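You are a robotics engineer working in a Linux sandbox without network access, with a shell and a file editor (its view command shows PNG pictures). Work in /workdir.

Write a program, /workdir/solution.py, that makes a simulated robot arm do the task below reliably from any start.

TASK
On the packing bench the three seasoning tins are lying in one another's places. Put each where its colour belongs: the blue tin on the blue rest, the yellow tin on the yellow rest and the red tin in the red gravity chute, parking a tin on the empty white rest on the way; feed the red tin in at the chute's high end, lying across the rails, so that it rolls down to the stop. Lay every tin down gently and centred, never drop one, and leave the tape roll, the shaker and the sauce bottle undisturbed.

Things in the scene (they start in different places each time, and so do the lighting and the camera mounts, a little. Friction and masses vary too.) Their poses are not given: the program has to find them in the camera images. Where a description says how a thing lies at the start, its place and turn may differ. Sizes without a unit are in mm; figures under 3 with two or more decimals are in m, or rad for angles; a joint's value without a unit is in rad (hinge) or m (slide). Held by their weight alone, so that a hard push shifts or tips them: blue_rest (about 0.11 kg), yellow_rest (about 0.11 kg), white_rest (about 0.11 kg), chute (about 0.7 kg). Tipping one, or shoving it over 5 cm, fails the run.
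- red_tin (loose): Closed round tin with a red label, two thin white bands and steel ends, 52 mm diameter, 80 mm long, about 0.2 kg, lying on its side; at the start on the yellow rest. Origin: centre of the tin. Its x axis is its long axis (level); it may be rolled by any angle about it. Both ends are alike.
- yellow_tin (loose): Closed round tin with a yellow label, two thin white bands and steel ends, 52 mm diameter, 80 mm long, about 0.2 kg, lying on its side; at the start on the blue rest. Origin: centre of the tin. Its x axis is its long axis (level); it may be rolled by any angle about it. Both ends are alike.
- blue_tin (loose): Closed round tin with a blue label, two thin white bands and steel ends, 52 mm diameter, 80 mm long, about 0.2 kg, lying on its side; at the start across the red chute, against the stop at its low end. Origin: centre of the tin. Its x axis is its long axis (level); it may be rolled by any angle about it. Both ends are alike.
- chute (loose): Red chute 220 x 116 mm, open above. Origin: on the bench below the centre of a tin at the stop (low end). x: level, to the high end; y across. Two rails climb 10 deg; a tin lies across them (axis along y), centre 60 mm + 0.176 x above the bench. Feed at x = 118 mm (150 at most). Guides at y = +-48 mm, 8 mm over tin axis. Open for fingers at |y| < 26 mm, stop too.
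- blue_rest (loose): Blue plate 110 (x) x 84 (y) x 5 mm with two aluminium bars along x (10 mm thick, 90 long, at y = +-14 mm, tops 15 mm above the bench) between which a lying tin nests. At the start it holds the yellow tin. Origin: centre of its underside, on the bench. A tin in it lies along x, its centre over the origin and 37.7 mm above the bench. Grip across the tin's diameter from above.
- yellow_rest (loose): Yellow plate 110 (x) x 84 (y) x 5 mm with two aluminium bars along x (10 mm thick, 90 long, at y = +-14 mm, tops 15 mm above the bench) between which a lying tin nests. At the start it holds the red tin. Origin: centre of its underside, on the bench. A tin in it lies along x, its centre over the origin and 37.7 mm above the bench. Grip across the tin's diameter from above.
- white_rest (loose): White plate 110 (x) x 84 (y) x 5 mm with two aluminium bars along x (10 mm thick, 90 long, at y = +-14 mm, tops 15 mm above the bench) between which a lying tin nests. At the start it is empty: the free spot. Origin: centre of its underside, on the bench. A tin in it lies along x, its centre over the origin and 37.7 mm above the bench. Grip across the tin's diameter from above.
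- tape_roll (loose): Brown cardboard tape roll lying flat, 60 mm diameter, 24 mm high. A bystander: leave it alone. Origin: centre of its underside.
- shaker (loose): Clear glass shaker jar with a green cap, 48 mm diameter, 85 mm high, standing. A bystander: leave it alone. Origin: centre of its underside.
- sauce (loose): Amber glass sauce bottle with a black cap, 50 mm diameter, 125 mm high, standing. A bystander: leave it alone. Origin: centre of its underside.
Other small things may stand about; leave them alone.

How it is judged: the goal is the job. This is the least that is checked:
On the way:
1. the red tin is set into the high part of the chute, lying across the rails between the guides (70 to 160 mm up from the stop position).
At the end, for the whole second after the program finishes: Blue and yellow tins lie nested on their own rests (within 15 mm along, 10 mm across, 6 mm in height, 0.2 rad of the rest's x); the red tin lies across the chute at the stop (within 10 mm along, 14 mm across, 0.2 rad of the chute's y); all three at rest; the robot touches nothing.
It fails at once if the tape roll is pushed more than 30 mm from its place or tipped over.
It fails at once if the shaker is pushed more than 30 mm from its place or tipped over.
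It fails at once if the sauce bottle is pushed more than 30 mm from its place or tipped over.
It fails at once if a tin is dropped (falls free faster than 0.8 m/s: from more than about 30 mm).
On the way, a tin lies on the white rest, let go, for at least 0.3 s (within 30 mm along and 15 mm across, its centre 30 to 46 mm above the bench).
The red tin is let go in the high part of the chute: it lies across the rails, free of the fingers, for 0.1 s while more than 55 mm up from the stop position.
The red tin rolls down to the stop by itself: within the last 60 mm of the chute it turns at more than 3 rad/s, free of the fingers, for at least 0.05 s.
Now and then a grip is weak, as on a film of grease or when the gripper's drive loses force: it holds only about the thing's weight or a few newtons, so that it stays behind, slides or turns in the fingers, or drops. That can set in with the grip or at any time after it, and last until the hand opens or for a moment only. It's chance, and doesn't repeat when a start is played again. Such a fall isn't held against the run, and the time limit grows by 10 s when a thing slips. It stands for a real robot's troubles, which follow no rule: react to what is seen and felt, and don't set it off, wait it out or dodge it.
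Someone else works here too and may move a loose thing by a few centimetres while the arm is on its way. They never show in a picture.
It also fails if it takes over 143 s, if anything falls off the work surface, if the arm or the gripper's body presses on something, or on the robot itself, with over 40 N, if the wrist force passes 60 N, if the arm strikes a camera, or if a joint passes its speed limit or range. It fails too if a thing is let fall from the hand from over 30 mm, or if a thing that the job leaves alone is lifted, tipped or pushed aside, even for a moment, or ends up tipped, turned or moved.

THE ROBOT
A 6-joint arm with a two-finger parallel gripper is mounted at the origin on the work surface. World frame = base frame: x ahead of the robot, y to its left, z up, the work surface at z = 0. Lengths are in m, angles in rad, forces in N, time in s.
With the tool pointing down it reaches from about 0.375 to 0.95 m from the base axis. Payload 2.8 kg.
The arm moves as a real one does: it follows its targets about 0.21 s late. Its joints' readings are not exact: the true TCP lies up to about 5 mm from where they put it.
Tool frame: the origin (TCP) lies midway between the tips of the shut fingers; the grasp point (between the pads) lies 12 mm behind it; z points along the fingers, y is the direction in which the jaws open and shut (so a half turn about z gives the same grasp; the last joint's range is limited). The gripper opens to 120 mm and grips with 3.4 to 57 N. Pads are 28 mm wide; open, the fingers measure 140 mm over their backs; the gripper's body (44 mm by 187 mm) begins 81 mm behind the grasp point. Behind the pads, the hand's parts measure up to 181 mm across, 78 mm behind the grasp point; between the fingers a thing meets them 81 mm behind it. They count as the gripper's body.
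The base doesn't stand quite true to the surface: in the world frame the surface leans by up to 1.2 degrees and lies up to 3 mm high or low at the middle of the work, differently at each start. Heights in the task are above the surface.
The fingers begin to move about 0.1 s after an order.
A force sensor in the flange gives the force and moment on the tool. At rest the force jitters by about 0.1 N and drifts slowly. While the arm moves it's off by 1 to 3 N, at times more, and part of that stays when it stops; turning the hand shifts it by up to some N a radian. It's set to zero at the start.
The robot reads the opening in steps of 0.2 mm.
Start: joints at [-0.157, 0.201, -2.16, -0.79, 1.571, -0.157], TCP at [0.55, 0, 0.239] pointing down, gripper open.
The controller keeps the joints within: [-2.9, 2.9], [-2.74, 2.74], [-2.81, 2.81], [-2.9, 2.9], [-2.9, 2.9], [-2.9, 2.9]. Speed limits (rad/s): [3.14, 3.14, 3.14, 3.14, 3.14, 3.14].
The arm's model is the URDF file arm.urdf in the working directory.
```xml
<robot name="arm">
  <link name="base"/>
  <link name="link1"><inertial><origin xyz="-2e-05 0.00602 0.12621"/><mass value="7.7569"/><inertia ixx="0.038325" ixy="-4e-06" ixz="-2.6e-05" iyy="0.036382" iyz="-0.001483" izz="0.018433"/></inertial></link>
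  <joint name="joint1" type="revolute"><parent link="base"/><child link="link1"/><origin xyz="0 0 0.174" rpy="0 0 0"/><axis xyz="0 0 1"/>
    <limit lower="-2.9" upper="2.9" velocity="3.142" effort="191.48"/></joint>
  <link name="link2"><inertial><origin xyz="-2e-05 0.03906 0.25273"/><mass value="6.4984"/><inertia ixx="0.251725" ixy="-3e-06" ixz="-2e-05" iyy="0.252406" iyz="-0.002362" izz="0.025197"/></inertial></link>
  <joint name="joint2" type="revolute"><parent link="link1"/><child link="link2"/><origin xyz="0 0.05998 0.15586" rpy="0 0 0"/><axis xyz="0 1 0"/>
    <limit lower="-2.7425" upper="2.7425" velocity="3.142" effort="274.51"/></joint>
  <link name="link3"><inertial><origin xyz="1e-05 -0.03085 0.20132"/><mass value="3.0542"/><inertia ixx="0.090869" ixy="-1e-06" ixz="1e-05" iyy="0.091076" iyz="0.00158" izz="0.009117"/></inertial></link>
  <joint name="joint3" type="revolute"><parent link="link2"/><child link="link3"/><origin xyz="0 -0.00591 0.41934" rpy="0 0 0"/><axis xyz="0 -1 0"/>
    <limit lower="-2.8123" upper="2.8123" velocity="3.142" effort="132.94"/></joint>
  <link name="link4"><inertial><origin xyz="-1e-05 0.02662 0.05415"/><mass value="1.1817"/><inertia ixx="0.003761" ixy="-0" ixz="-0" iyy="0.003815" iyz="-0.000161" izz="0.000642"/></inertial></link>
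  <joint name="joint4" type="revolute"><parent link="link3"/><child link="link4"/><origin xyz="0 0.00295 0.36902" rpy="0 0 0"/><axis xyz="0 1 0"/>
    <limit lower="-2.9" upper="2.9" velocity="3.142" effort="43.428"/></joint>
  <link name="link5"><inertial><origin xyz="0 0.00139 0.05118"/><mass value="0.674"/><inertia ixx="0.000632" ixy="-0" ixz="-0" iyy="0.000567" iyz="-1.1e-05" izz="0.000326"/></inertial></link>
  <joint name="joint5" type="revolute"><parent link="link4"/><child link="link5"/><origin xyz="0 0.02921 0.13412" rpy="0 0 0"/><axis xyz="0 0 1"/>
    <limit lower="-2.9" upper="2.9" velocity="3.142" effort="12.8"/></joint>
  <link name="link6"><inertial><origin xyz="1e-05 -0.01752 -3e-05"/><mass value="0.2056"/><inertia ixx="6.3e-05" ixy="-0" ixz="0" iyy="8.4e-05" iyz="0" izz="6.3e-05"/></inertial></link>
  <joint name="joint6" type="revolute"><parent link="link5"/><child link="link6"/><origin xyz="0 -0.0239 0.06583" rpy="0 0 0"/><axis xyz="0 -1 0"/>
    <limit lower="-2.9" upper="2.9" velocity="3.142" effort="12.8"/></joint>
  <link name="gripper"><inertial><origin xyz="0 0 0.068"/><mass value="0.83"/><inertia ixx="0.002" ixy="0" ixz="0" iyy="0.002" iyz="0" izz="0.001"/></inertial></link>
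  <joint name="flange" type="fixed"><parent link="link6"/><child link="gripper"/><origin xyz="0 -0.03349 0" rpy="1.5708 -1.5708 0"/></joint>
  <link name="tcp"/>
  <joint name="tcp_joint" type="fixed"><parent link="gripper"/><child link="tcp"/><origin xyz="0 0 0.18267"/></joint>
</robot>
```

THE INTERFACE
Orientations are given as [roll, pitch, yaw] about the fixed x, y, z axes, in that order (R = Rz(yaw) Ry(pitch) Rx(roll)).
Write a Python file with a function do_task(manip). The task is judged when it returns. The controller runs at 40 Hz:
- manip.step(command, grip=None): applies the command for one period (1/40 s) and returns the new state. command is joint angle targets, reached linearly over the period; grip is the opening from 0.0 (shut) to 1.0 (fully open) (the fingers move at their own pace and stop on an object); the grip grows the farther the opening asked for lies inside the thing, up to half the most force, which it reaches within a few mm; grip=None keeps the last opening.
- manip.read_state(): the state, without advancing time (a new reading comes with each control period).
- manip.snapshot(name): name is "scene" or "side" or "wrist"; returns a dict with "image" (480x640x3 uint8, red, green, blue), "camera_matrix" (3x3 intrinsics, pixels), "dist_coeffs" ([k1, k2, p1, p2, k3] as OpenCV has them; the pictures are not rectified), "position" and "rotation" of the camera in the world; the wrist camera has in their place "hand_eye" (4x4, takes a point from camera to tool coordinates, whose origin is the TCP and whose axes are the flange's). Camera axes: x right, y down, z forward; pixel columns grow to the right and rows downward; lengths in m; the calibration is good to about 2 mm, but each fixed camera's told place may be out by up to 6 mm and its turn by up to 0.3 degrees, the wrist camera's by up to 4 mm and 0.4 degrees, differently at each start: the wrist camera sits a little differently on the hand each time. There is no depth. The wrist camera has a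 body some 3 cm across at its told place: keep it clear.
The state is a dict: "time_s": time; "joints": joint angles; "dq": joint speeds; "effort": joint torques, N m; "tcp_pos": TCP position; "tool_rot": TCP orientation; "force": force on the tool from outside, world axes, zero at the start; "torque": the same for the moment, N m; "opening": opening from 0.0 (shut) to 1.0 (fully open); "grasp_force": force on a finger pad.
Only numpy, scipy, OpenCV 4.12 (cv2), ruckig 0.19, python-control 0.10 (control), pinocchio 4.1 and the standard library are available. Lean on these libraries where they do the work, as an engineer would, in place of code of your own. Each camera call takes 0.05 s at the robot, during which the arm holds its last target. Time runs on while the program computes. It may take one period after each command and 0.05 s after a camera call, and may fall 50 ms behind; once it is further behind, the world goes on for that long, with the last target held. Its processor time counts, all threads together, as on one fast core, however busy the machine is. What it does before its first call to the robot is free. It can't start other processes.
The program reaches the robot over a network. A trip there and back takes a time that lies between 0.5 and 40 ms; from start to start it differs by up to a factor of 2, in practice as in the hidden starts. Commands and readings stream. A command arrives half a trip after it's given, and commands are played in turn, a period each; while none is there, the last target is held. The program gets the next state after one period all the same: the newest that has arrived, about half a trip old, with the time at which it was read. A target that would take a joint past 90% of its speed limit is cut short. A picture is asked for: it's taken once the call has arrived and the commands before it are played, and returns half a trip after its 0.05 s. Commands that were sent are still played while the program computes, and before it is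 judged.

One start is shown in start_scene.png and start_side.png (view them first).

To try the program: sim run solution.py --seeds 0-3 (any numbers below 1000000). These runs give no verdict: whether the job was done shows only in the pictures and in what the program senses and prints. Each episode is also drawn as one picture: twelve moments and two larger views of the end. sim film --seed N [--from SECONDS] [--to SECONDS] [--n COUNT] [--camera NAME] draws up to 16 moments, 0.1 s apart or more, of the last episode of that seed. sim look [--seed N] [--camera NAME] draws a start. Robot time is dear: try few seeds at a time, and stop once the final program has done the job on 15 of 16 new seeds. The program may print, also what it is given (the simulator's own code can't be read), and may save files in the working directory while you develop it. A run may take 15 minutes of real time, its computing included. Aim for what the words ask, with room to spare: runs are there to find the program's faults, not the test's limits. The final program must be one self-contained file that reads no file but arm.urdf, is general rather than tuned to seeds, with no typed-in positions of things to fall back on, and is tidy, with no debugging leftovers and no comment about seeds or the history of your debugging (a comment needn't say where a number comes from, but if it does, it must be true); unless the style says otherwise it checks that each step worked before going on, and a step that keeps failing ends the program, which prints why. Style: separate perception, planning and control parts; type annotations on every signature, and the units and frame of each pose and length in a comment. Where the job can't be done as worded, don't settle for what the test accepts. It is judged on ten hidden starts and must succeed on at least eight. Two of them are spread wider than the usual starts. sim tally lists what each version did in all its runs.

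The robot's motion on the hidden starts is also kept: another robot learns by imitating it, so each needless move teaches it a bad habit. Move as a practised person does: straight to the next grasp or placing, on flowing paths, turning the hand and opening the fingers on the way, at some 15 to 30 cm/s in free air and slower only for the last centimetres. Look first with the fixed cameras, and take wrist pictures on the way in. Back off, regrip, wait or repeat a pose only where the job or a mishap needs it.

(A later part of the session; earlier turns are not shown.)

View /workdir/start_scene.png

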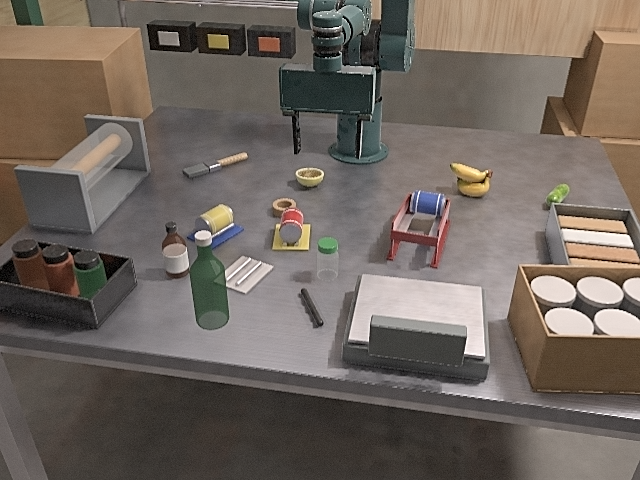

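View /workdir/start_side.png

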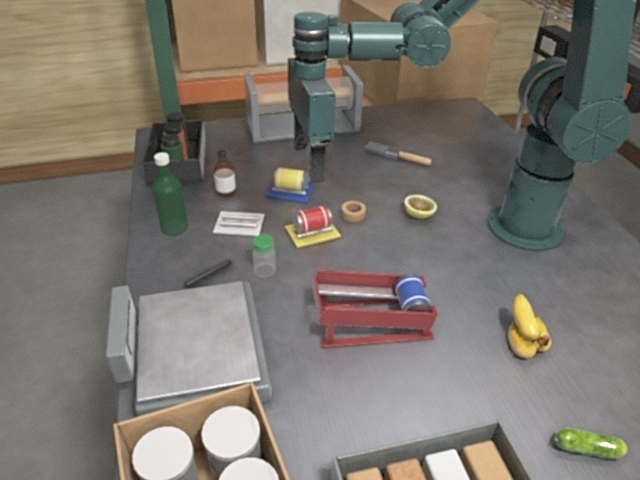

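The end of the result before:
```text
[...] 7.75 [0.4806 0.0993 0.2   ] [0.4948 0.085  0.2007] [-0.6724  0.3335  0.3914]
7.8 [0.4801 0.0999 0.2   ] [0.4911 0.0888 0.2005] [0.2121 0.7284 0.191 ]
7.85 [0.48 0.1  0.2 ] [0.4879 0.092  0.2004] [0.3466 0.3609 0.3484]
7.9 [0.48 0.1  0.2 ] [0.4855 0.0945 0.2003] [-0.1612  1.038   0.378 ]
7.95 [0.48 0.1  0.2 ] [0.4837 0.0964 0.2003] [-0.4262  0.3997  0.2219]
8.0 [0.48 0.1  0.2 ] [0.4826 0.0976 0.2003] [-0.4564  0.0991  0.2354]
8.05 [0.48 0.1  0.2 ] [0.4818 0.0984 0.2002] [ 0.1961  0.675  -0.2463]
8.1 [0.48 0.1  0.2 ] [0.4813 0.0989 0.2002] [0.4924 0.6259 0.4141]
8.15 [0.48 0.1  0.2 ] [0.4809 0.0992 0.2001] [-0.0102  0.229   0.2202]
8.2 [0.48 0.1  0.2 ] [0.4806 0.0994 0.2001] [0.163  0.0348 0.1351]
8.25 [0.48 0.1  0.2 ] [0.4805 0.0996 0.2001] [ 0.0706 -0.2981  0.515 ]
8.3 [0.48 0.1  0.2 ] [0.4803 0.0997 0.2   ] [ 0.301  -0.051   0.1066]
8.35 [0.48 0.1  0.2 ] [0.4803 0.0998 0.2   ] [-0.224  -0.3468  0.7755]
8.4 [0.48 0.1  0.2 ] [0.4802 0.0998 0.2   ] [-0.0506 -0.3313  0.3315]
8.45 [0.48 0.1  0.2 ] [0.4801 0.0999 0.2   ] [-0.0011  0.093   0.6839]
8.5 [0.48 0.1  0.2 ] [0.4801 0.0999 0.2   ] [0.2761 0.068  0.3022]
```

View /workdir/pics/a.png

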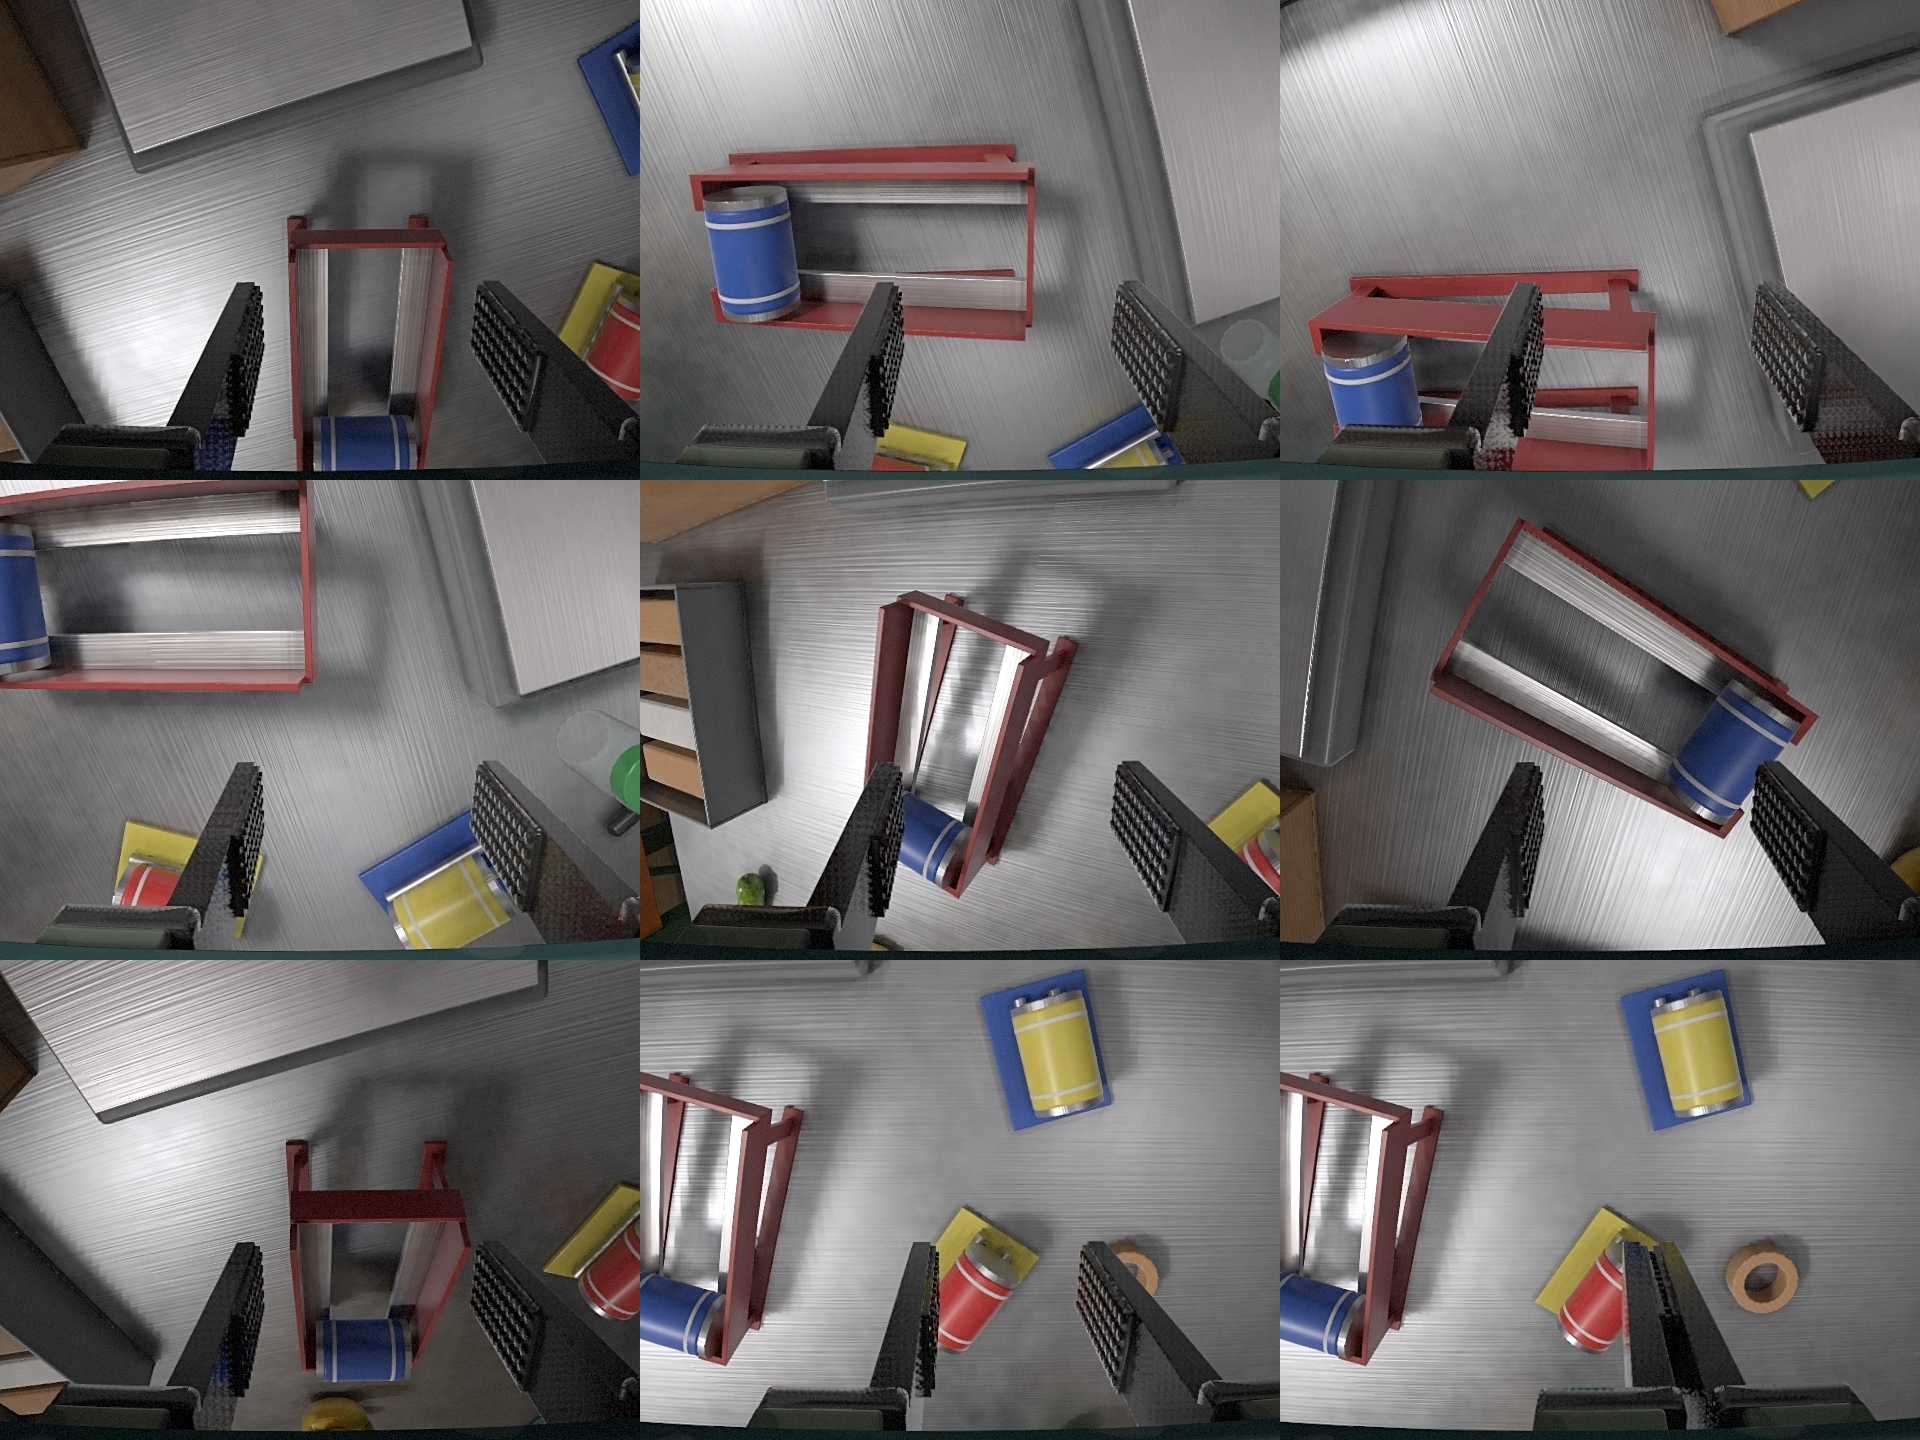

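```bash
cd /workdir; cat > v.py <<'E'
import cv2,numpy as np
def crop(i,x,y,w,h,f):
    im=cv2.imread(f'pics/e{i}.png'); im=(255*(im/255.)**.75).astype('u1')
    return cv2.resize(im[y:y+h,x:x+w],None,fx=f,fy=f,interpolation=cv2.INTER_CUBIC)
cv2.imwrite('pics/a.png',np.vstack([crop(12,20,130,400,220,4),crop(13,20,260,400,220,4)]))
cv2.imwrite('pics/b.png',np.hstack([crop(15,210,100,240,330,4),crop(17,260,150,230,330,4)]))
cv2.imwrite('pics/c.png',np.hstack([crop(4,200,260,350,220,4)]))
E
python3 v.py
```

View /workdir/pics/a.png

View /workdir/pics/b.png

View /workdir/pics/c.png

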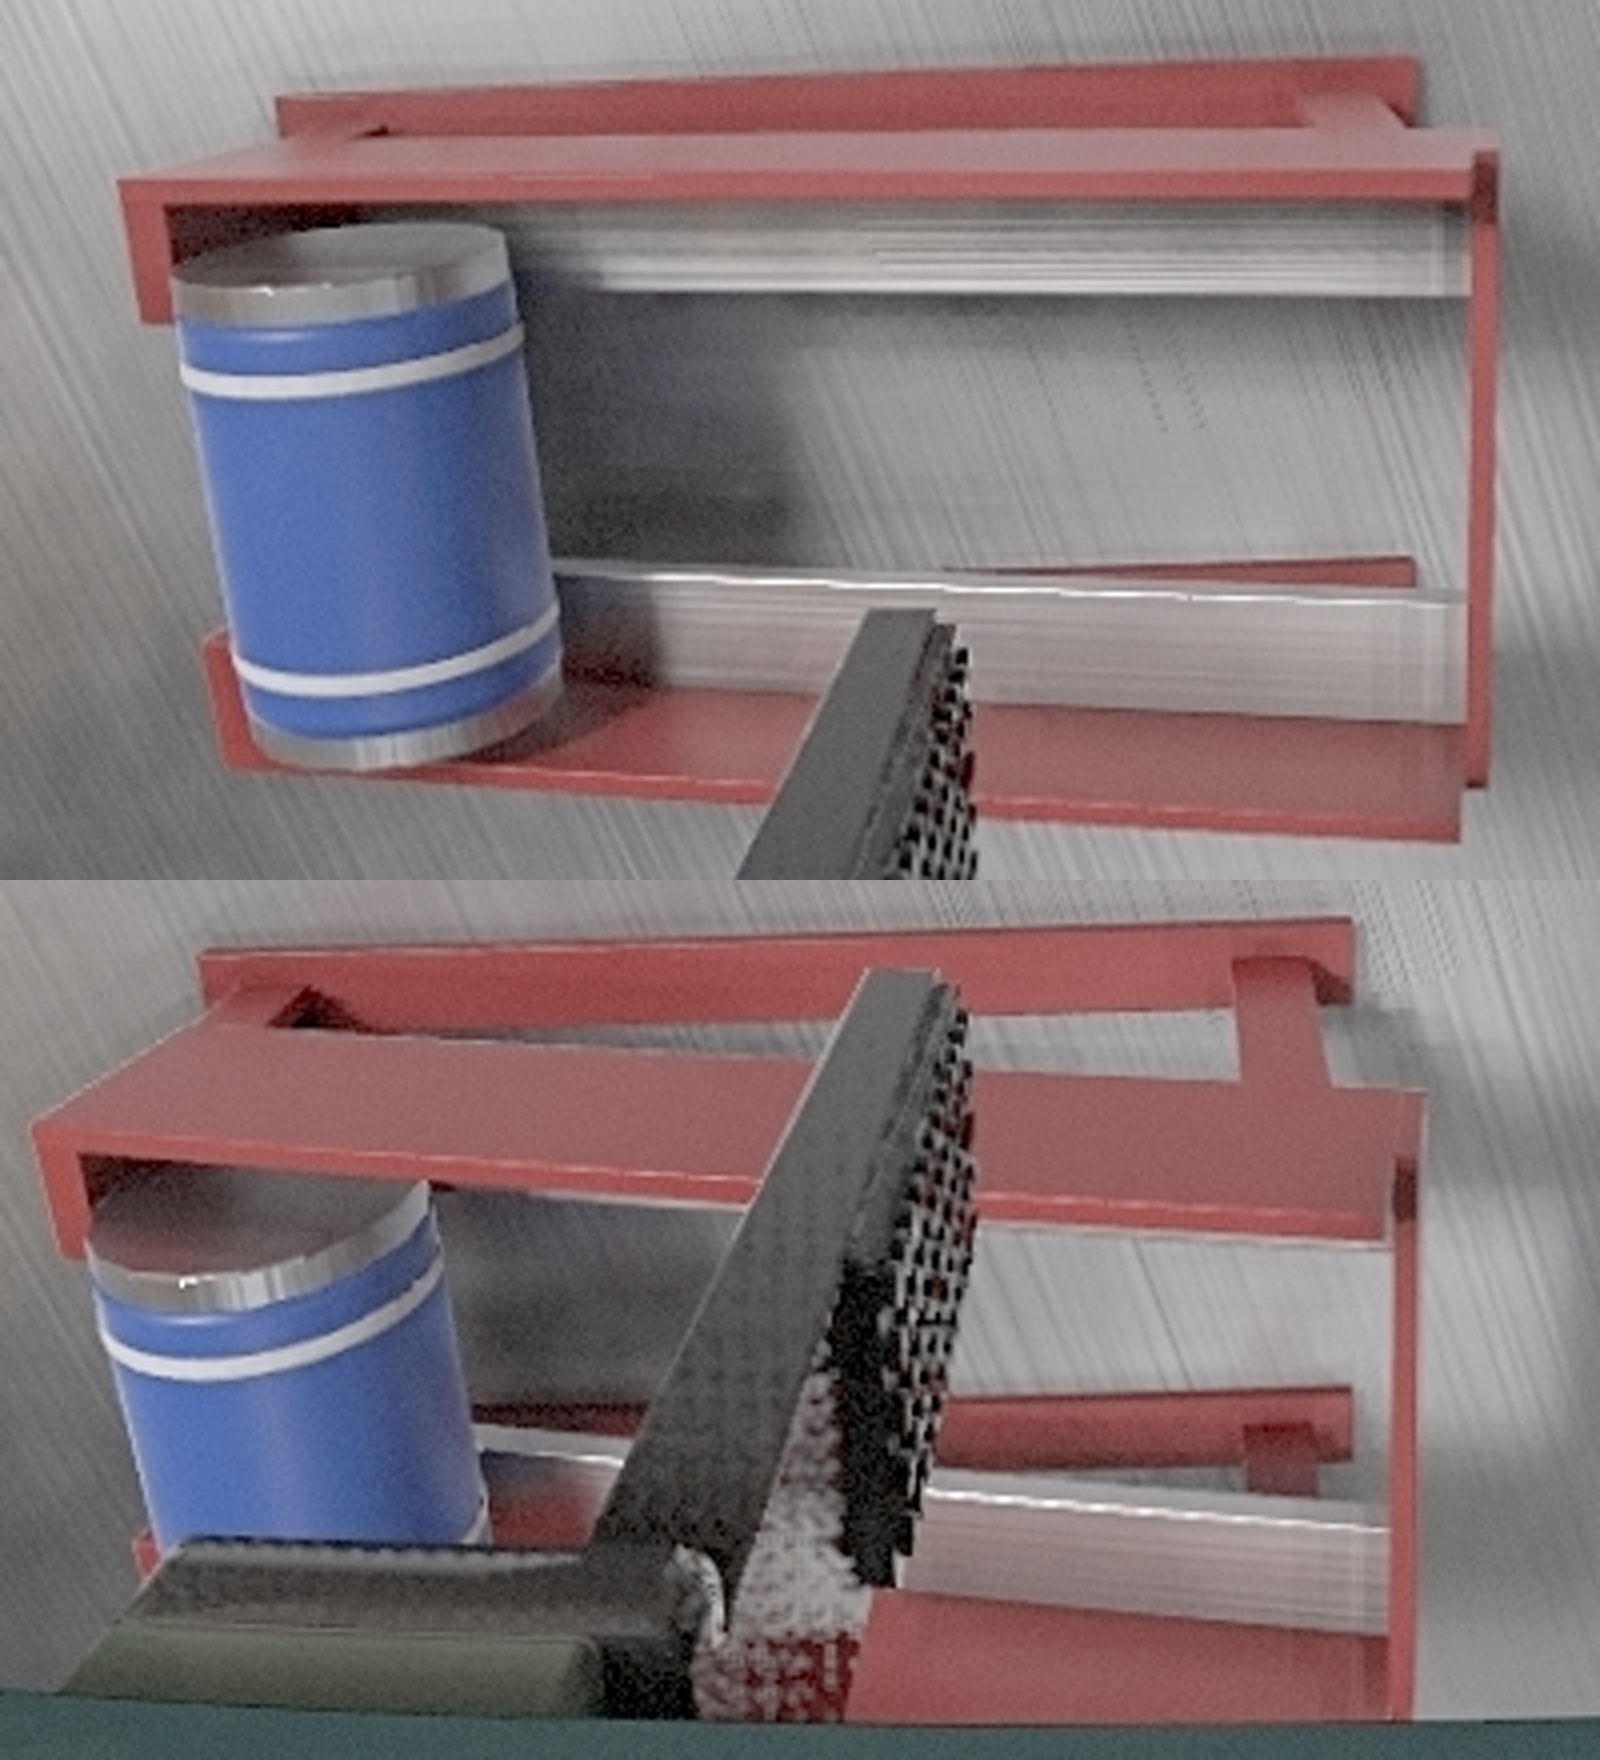

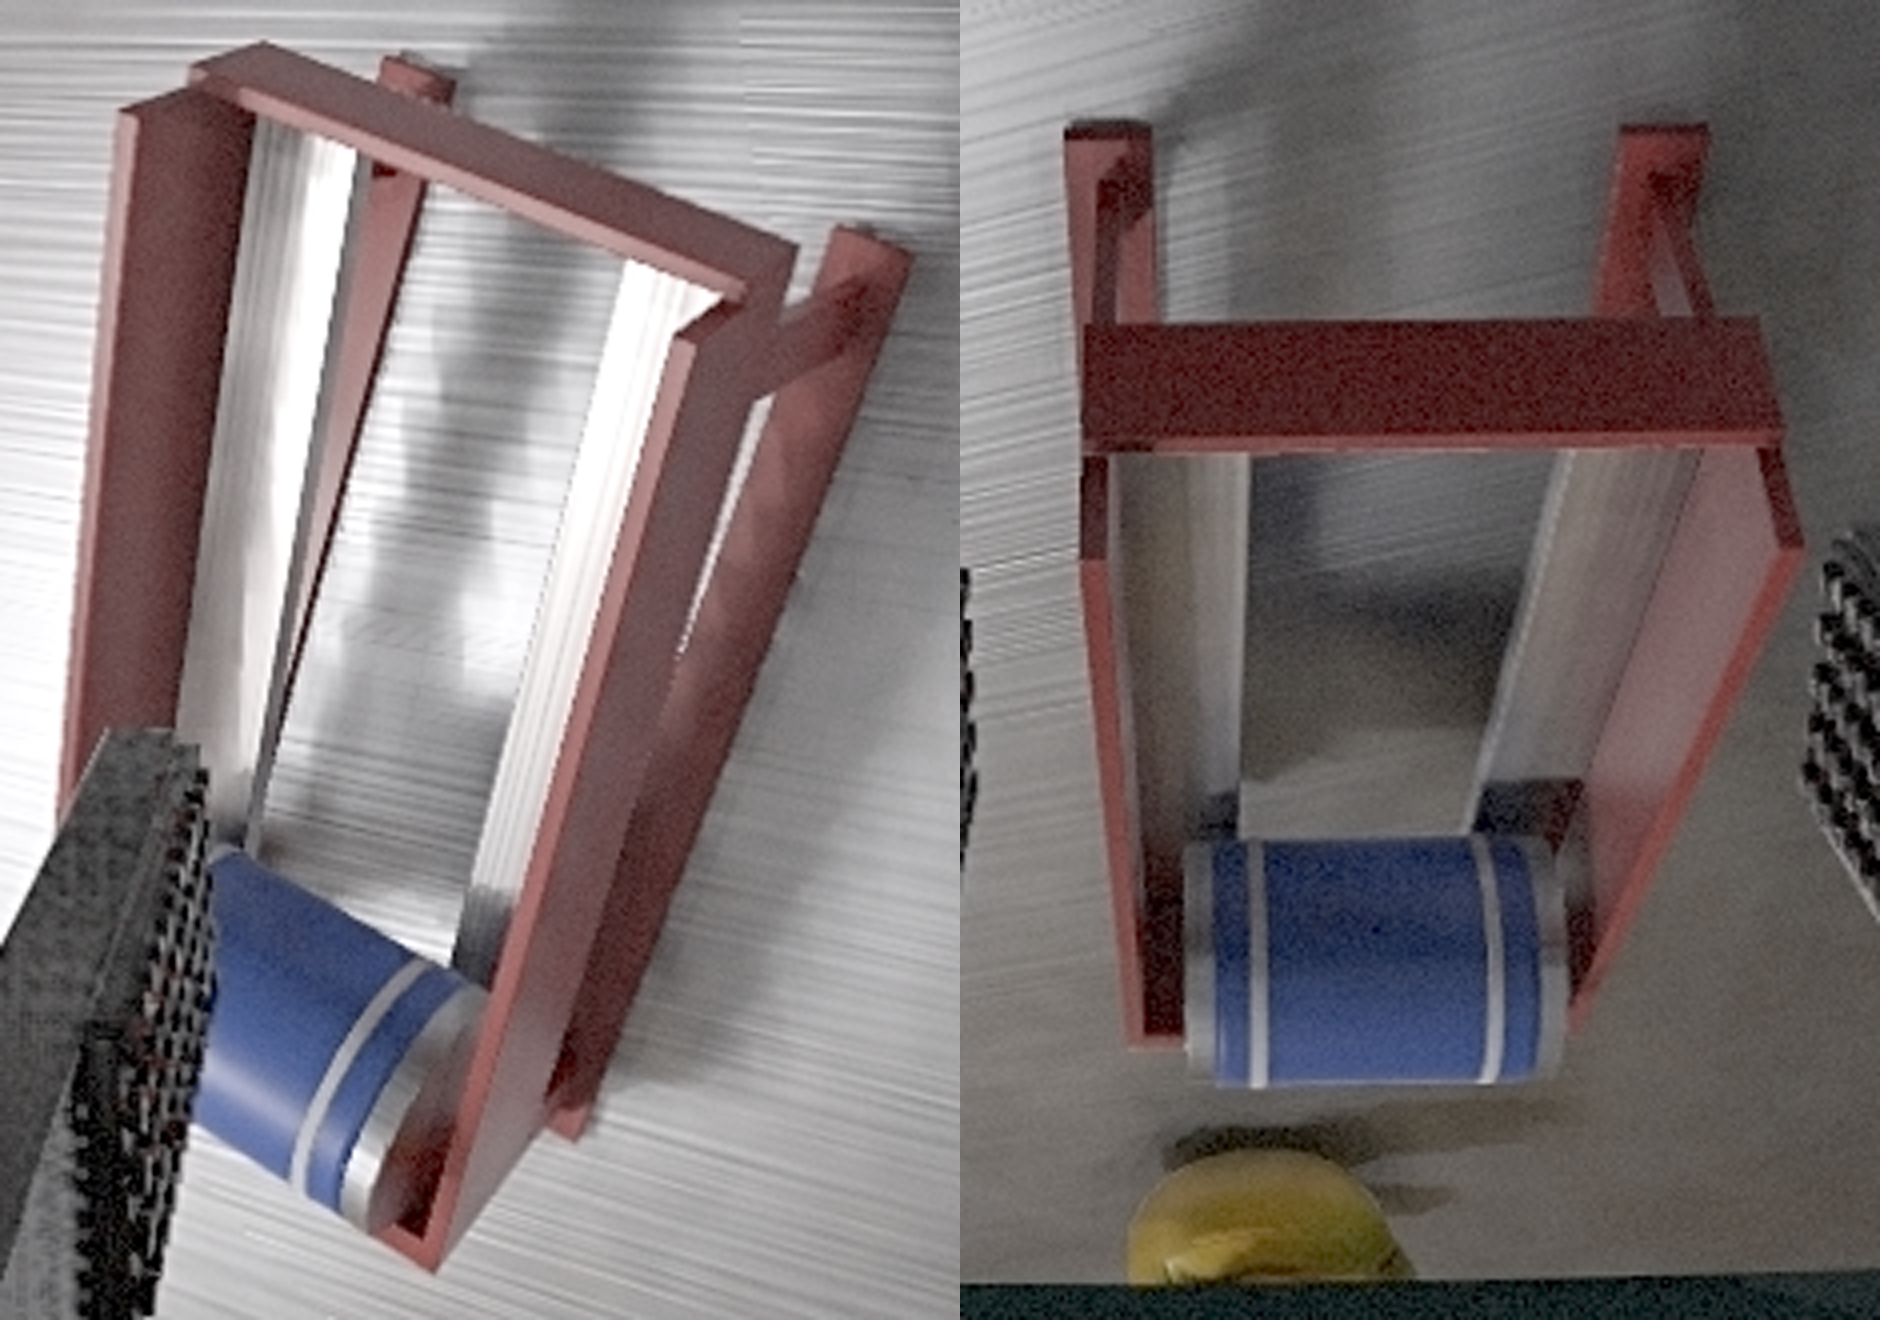

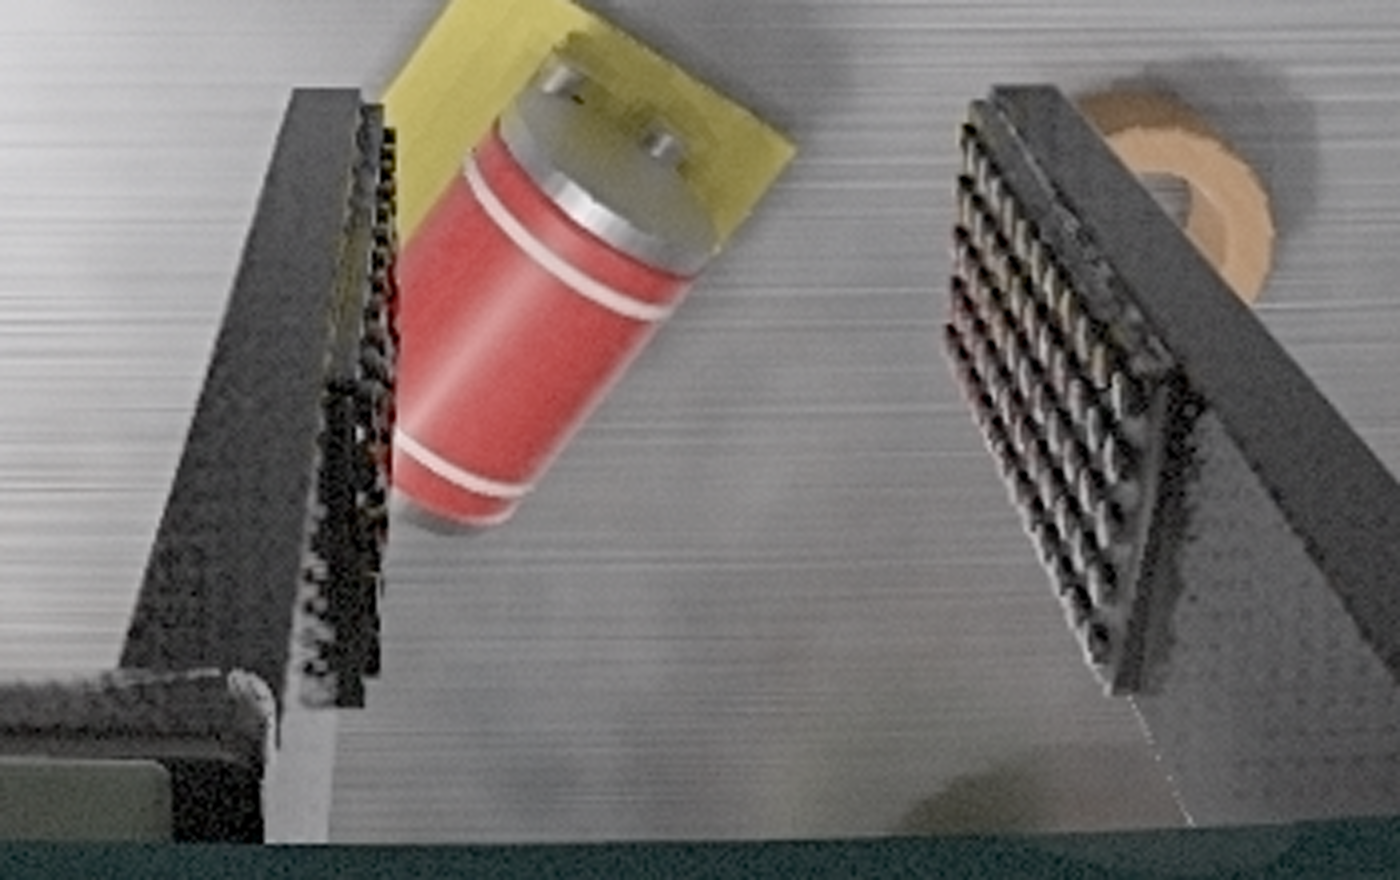

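```bash
cd /workdir; cat > ba.py <<'E'
import pickle,cv2,numpy as np
from scipy.spatial.transform import Rotation as R
from scipy.optimize import least_squares
np.set_printoptions(precision=1,suppress=True,linewidth=200)
log,pics=pickle.load(open('data/explore.pkl','rb'))
off={12:(20,130,0,0),13:(20,260,0,880),15:(210,100,0,0),17:(260,150,960,0)}
O={'A':[(12,1,118,181),(12,-1,222,768),(13,1,32,1127),(15,-1,436,1274),(17,1,1128,1050)],
'B':[(12,1,1468,172),(12,-1,1459,842),(13,1,1386,1215),(15,1,120,110),(15,-1,696,343),(17,1,1081,559),(17,-1,1803,548)],
'C':[(12,1,1418,58),(13,1,1353,920),(15,-1,912,258),(17,1,1063,137),(17,-1,1707,134)],
'D':[(12,1,275,98),(13,1,200,957),(15,-1,578,1142)],
'E':[(12,1,1498,152),(12,-1,1487,781),(13,1,1419,1156),(15,1,192,68),(15,-1,747,288),(17,1,1083,438),(17,-1,1783,430)],
'F':[(12,1,1498,130),(13,1,1425,1093),(15,1,264,42),(15,-1,799,246),(17,1,1084,324),(17,-1,1758,318)],
'G':[(12,-1,1413,560),(13,1,1353,1002),(13,-1,1352,1390),(15,-1,832,232),(17,1,1150,137),(17,-1,1620,134)],
'H':[(12,1,141,323),(12,-1,204,648),(13,1,62,1256)],
'I':[(13,1,1232,958),(12,1,1297,92)],'J':[(13,1,1312,957),(12,1,1378,92)],'K':[(13,1,212,1022),(12,1,262,145)],
'L':[(12,1,1469,296),(12,-1,1467,604),(13,-1,1389,1529)],'M':[(12,-1,1466,724),(13,-1,1388,1636)],
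'P':[(12,1,165,206),(13,1,79,1155),(15,-1,424,1238)],'Q':[(13,1,307,985),(12,1,380,122)]}
def T(r,t):
    M=np.eye(4);M[:3,:3]=r.as_matrix();M[:3,3]=t;return M
def proj(i,P,he,dv):
    n,t,p,a,b,k=pics[i]
    C=T(R.from_euler('xyz',a['tool_rot']),a['tcp_pos']+dv)@p['hand_eye']@T(R.from_rotvec(he[3:]),he[:3])
    q=(P-C[:3,3])@C[:3,:3]
    return cv2.projectPoints(q[None],np.zeros(3),np.zeros(3),p['camera_matrix'],p['dist_coeffs'])[0].ravel()
def f(x):
    M=T(R.from_euler('xyz',x[3:6]),x[:3]);he=x[6:12];dv=dict(zip(off,x[12:24].reshape(4,3)));X=dict(zip(O,x[24:].reshape(-1,3)));r=[]
    for k,L in O.items():
        for i,s,u,v in L:
            o=off[i];r+=list(proj(i,M[:3,:3]@(X[k]*[1,s,1])+M[:3,3],he,dv[i])-[(u-o[2])/4+o[0]-.5,(v-o[3])/4+o[1]-.5])
    r+=list(he[:3]/.004)+list(he[3:]/.007)+list(x[12:24]/.002)
    r+=[(X['C'][2]-.004)/1e-4,(X['D'][2]-.004)/1e-4,(X['A'][0]+.0324)/1e-4,(X['C'][1]-.058)/1e-4]
    return np.array(r)
x0=np.r_[.52,.24,0,0,0,-.3,np.zeros(18),np.tile([.05,.05,.04],len(O))]
s=least_squares(f,x0);x=s.x
print(np.std(s.fun),x[:24]*1e3)
c,sn=np.cos(np.radians(10)),np.sin(np.radians(10))
for k,p in zip(O,x[24:].reshape(-1,3)*1e3): print(k,p,'slope frame',np.array([p[0]*c+(p[2]-60)*sn,-p[0]*sn+(p[2]-60)*c]))
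# fingers: back-project onto the finger's front face
p=pics[4][2];H=p['hand_eye']
for uv in [(294,88),(360,88),(119,667),(288,660),(995,86),(1057,86),(1400,523),(1400,680),(383,104),(972,102),(1175,370)]:
    d=np.r_[cv2.undistortPoints(np.array([[[uv[0]/4+199.5,uv[1]/4+259.5]]]),p['camera_matrix'],p['dist_coeffs']).ravel(),1];d=H[:3,:3]@d
    print(uv,(H[:3,3]+d*(.015-H[0,3])/d[0])*1e3,(H[:3,3]+d*(0-H[2,3])/d[2])*1e3)
E
python3 ba.py
```

```text
0.5058724934162762 [ 424.7  254.4    3.     6.9   10.2 -293.4   -0.7   -1.7   -0.9    0.6    4.1    3.3    0.    -0.4   -0.5   -0.     0.7    0.2    0.4   -0.8    0.9   -0.4    0.5   -0.6]
A [-32.4  52.   62.9] slope frame [-31.4   8.5]
B [179.1  51.9 100. ] slope frame [183.3   8.3]
C [183.7  58.    4. ] slope frame [171.2 -87. ]
D [-31.9  57.9   4. ] slope frame [-41.1 -49.6]
E [185.8  51.6  82.6] slope frame [186.9 -10. ]
F [189.7  51.9  61.9] slope frame [187.2 -31. ]
G [183.3  42.2   3.9] slope frame [170.8 -87.1]
H [-31.7  28.9  63.9] slope frame [-30.6   9.3]
I [161.5  51.7   3.9] slope frame [149.3 -83.3]
J [176.4  51.3   3.7] slope frame [164.  -86.1]
K [-27.2  50.3  16.9] slope frame [-34.2 -37.8]
L [184.2  26.3  66.8] slope frame [182.6 -25.3]
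M [184.   47.3  68.5] slope frame [182.7 -23.6]
P [-24.2  47.8  64.3] slope frame [-23.1   8.5]
Q [-10.7  52.8   7. ] slope frame [-19.7 -50.3]
(294, 88) [ 15.  -34.3  -4.9] [ 13.  -34.8   0. ]
(360, 88) [ 15.  -28.4  -4.9] [ 13.  -28.7  -0. ]
(119, 667) [ 15.  -36.  -82.9] [-51.1 -54.7   0. ]
(288, 660) [ 15.  -27.6 -82.2] [-50.  -37.3   0. ]
(995, 86) [15.  28.4 -4.6] [13.2 29.8  0. ]
(1057, 86) [15.  34.1 -4.7] [13.1 35.6  0. ]
(1400, 523) [ 15.   34.5 -71.7] [-35.1  76.1   0. ]
(1400, 680) [ 15.   28.4 -85. ] [-54.7  79.5   0. ]
(383, 104) [ 15.  -26.2  -8.6] [ 11.5 -26.6   0. ]
(972, 102) [15.  25.4 -8.3] [11.6 27.8  0. ]
(1175, 370) [ 15.   27.4 -54.2] [-16.8  50.2   0. ]
```

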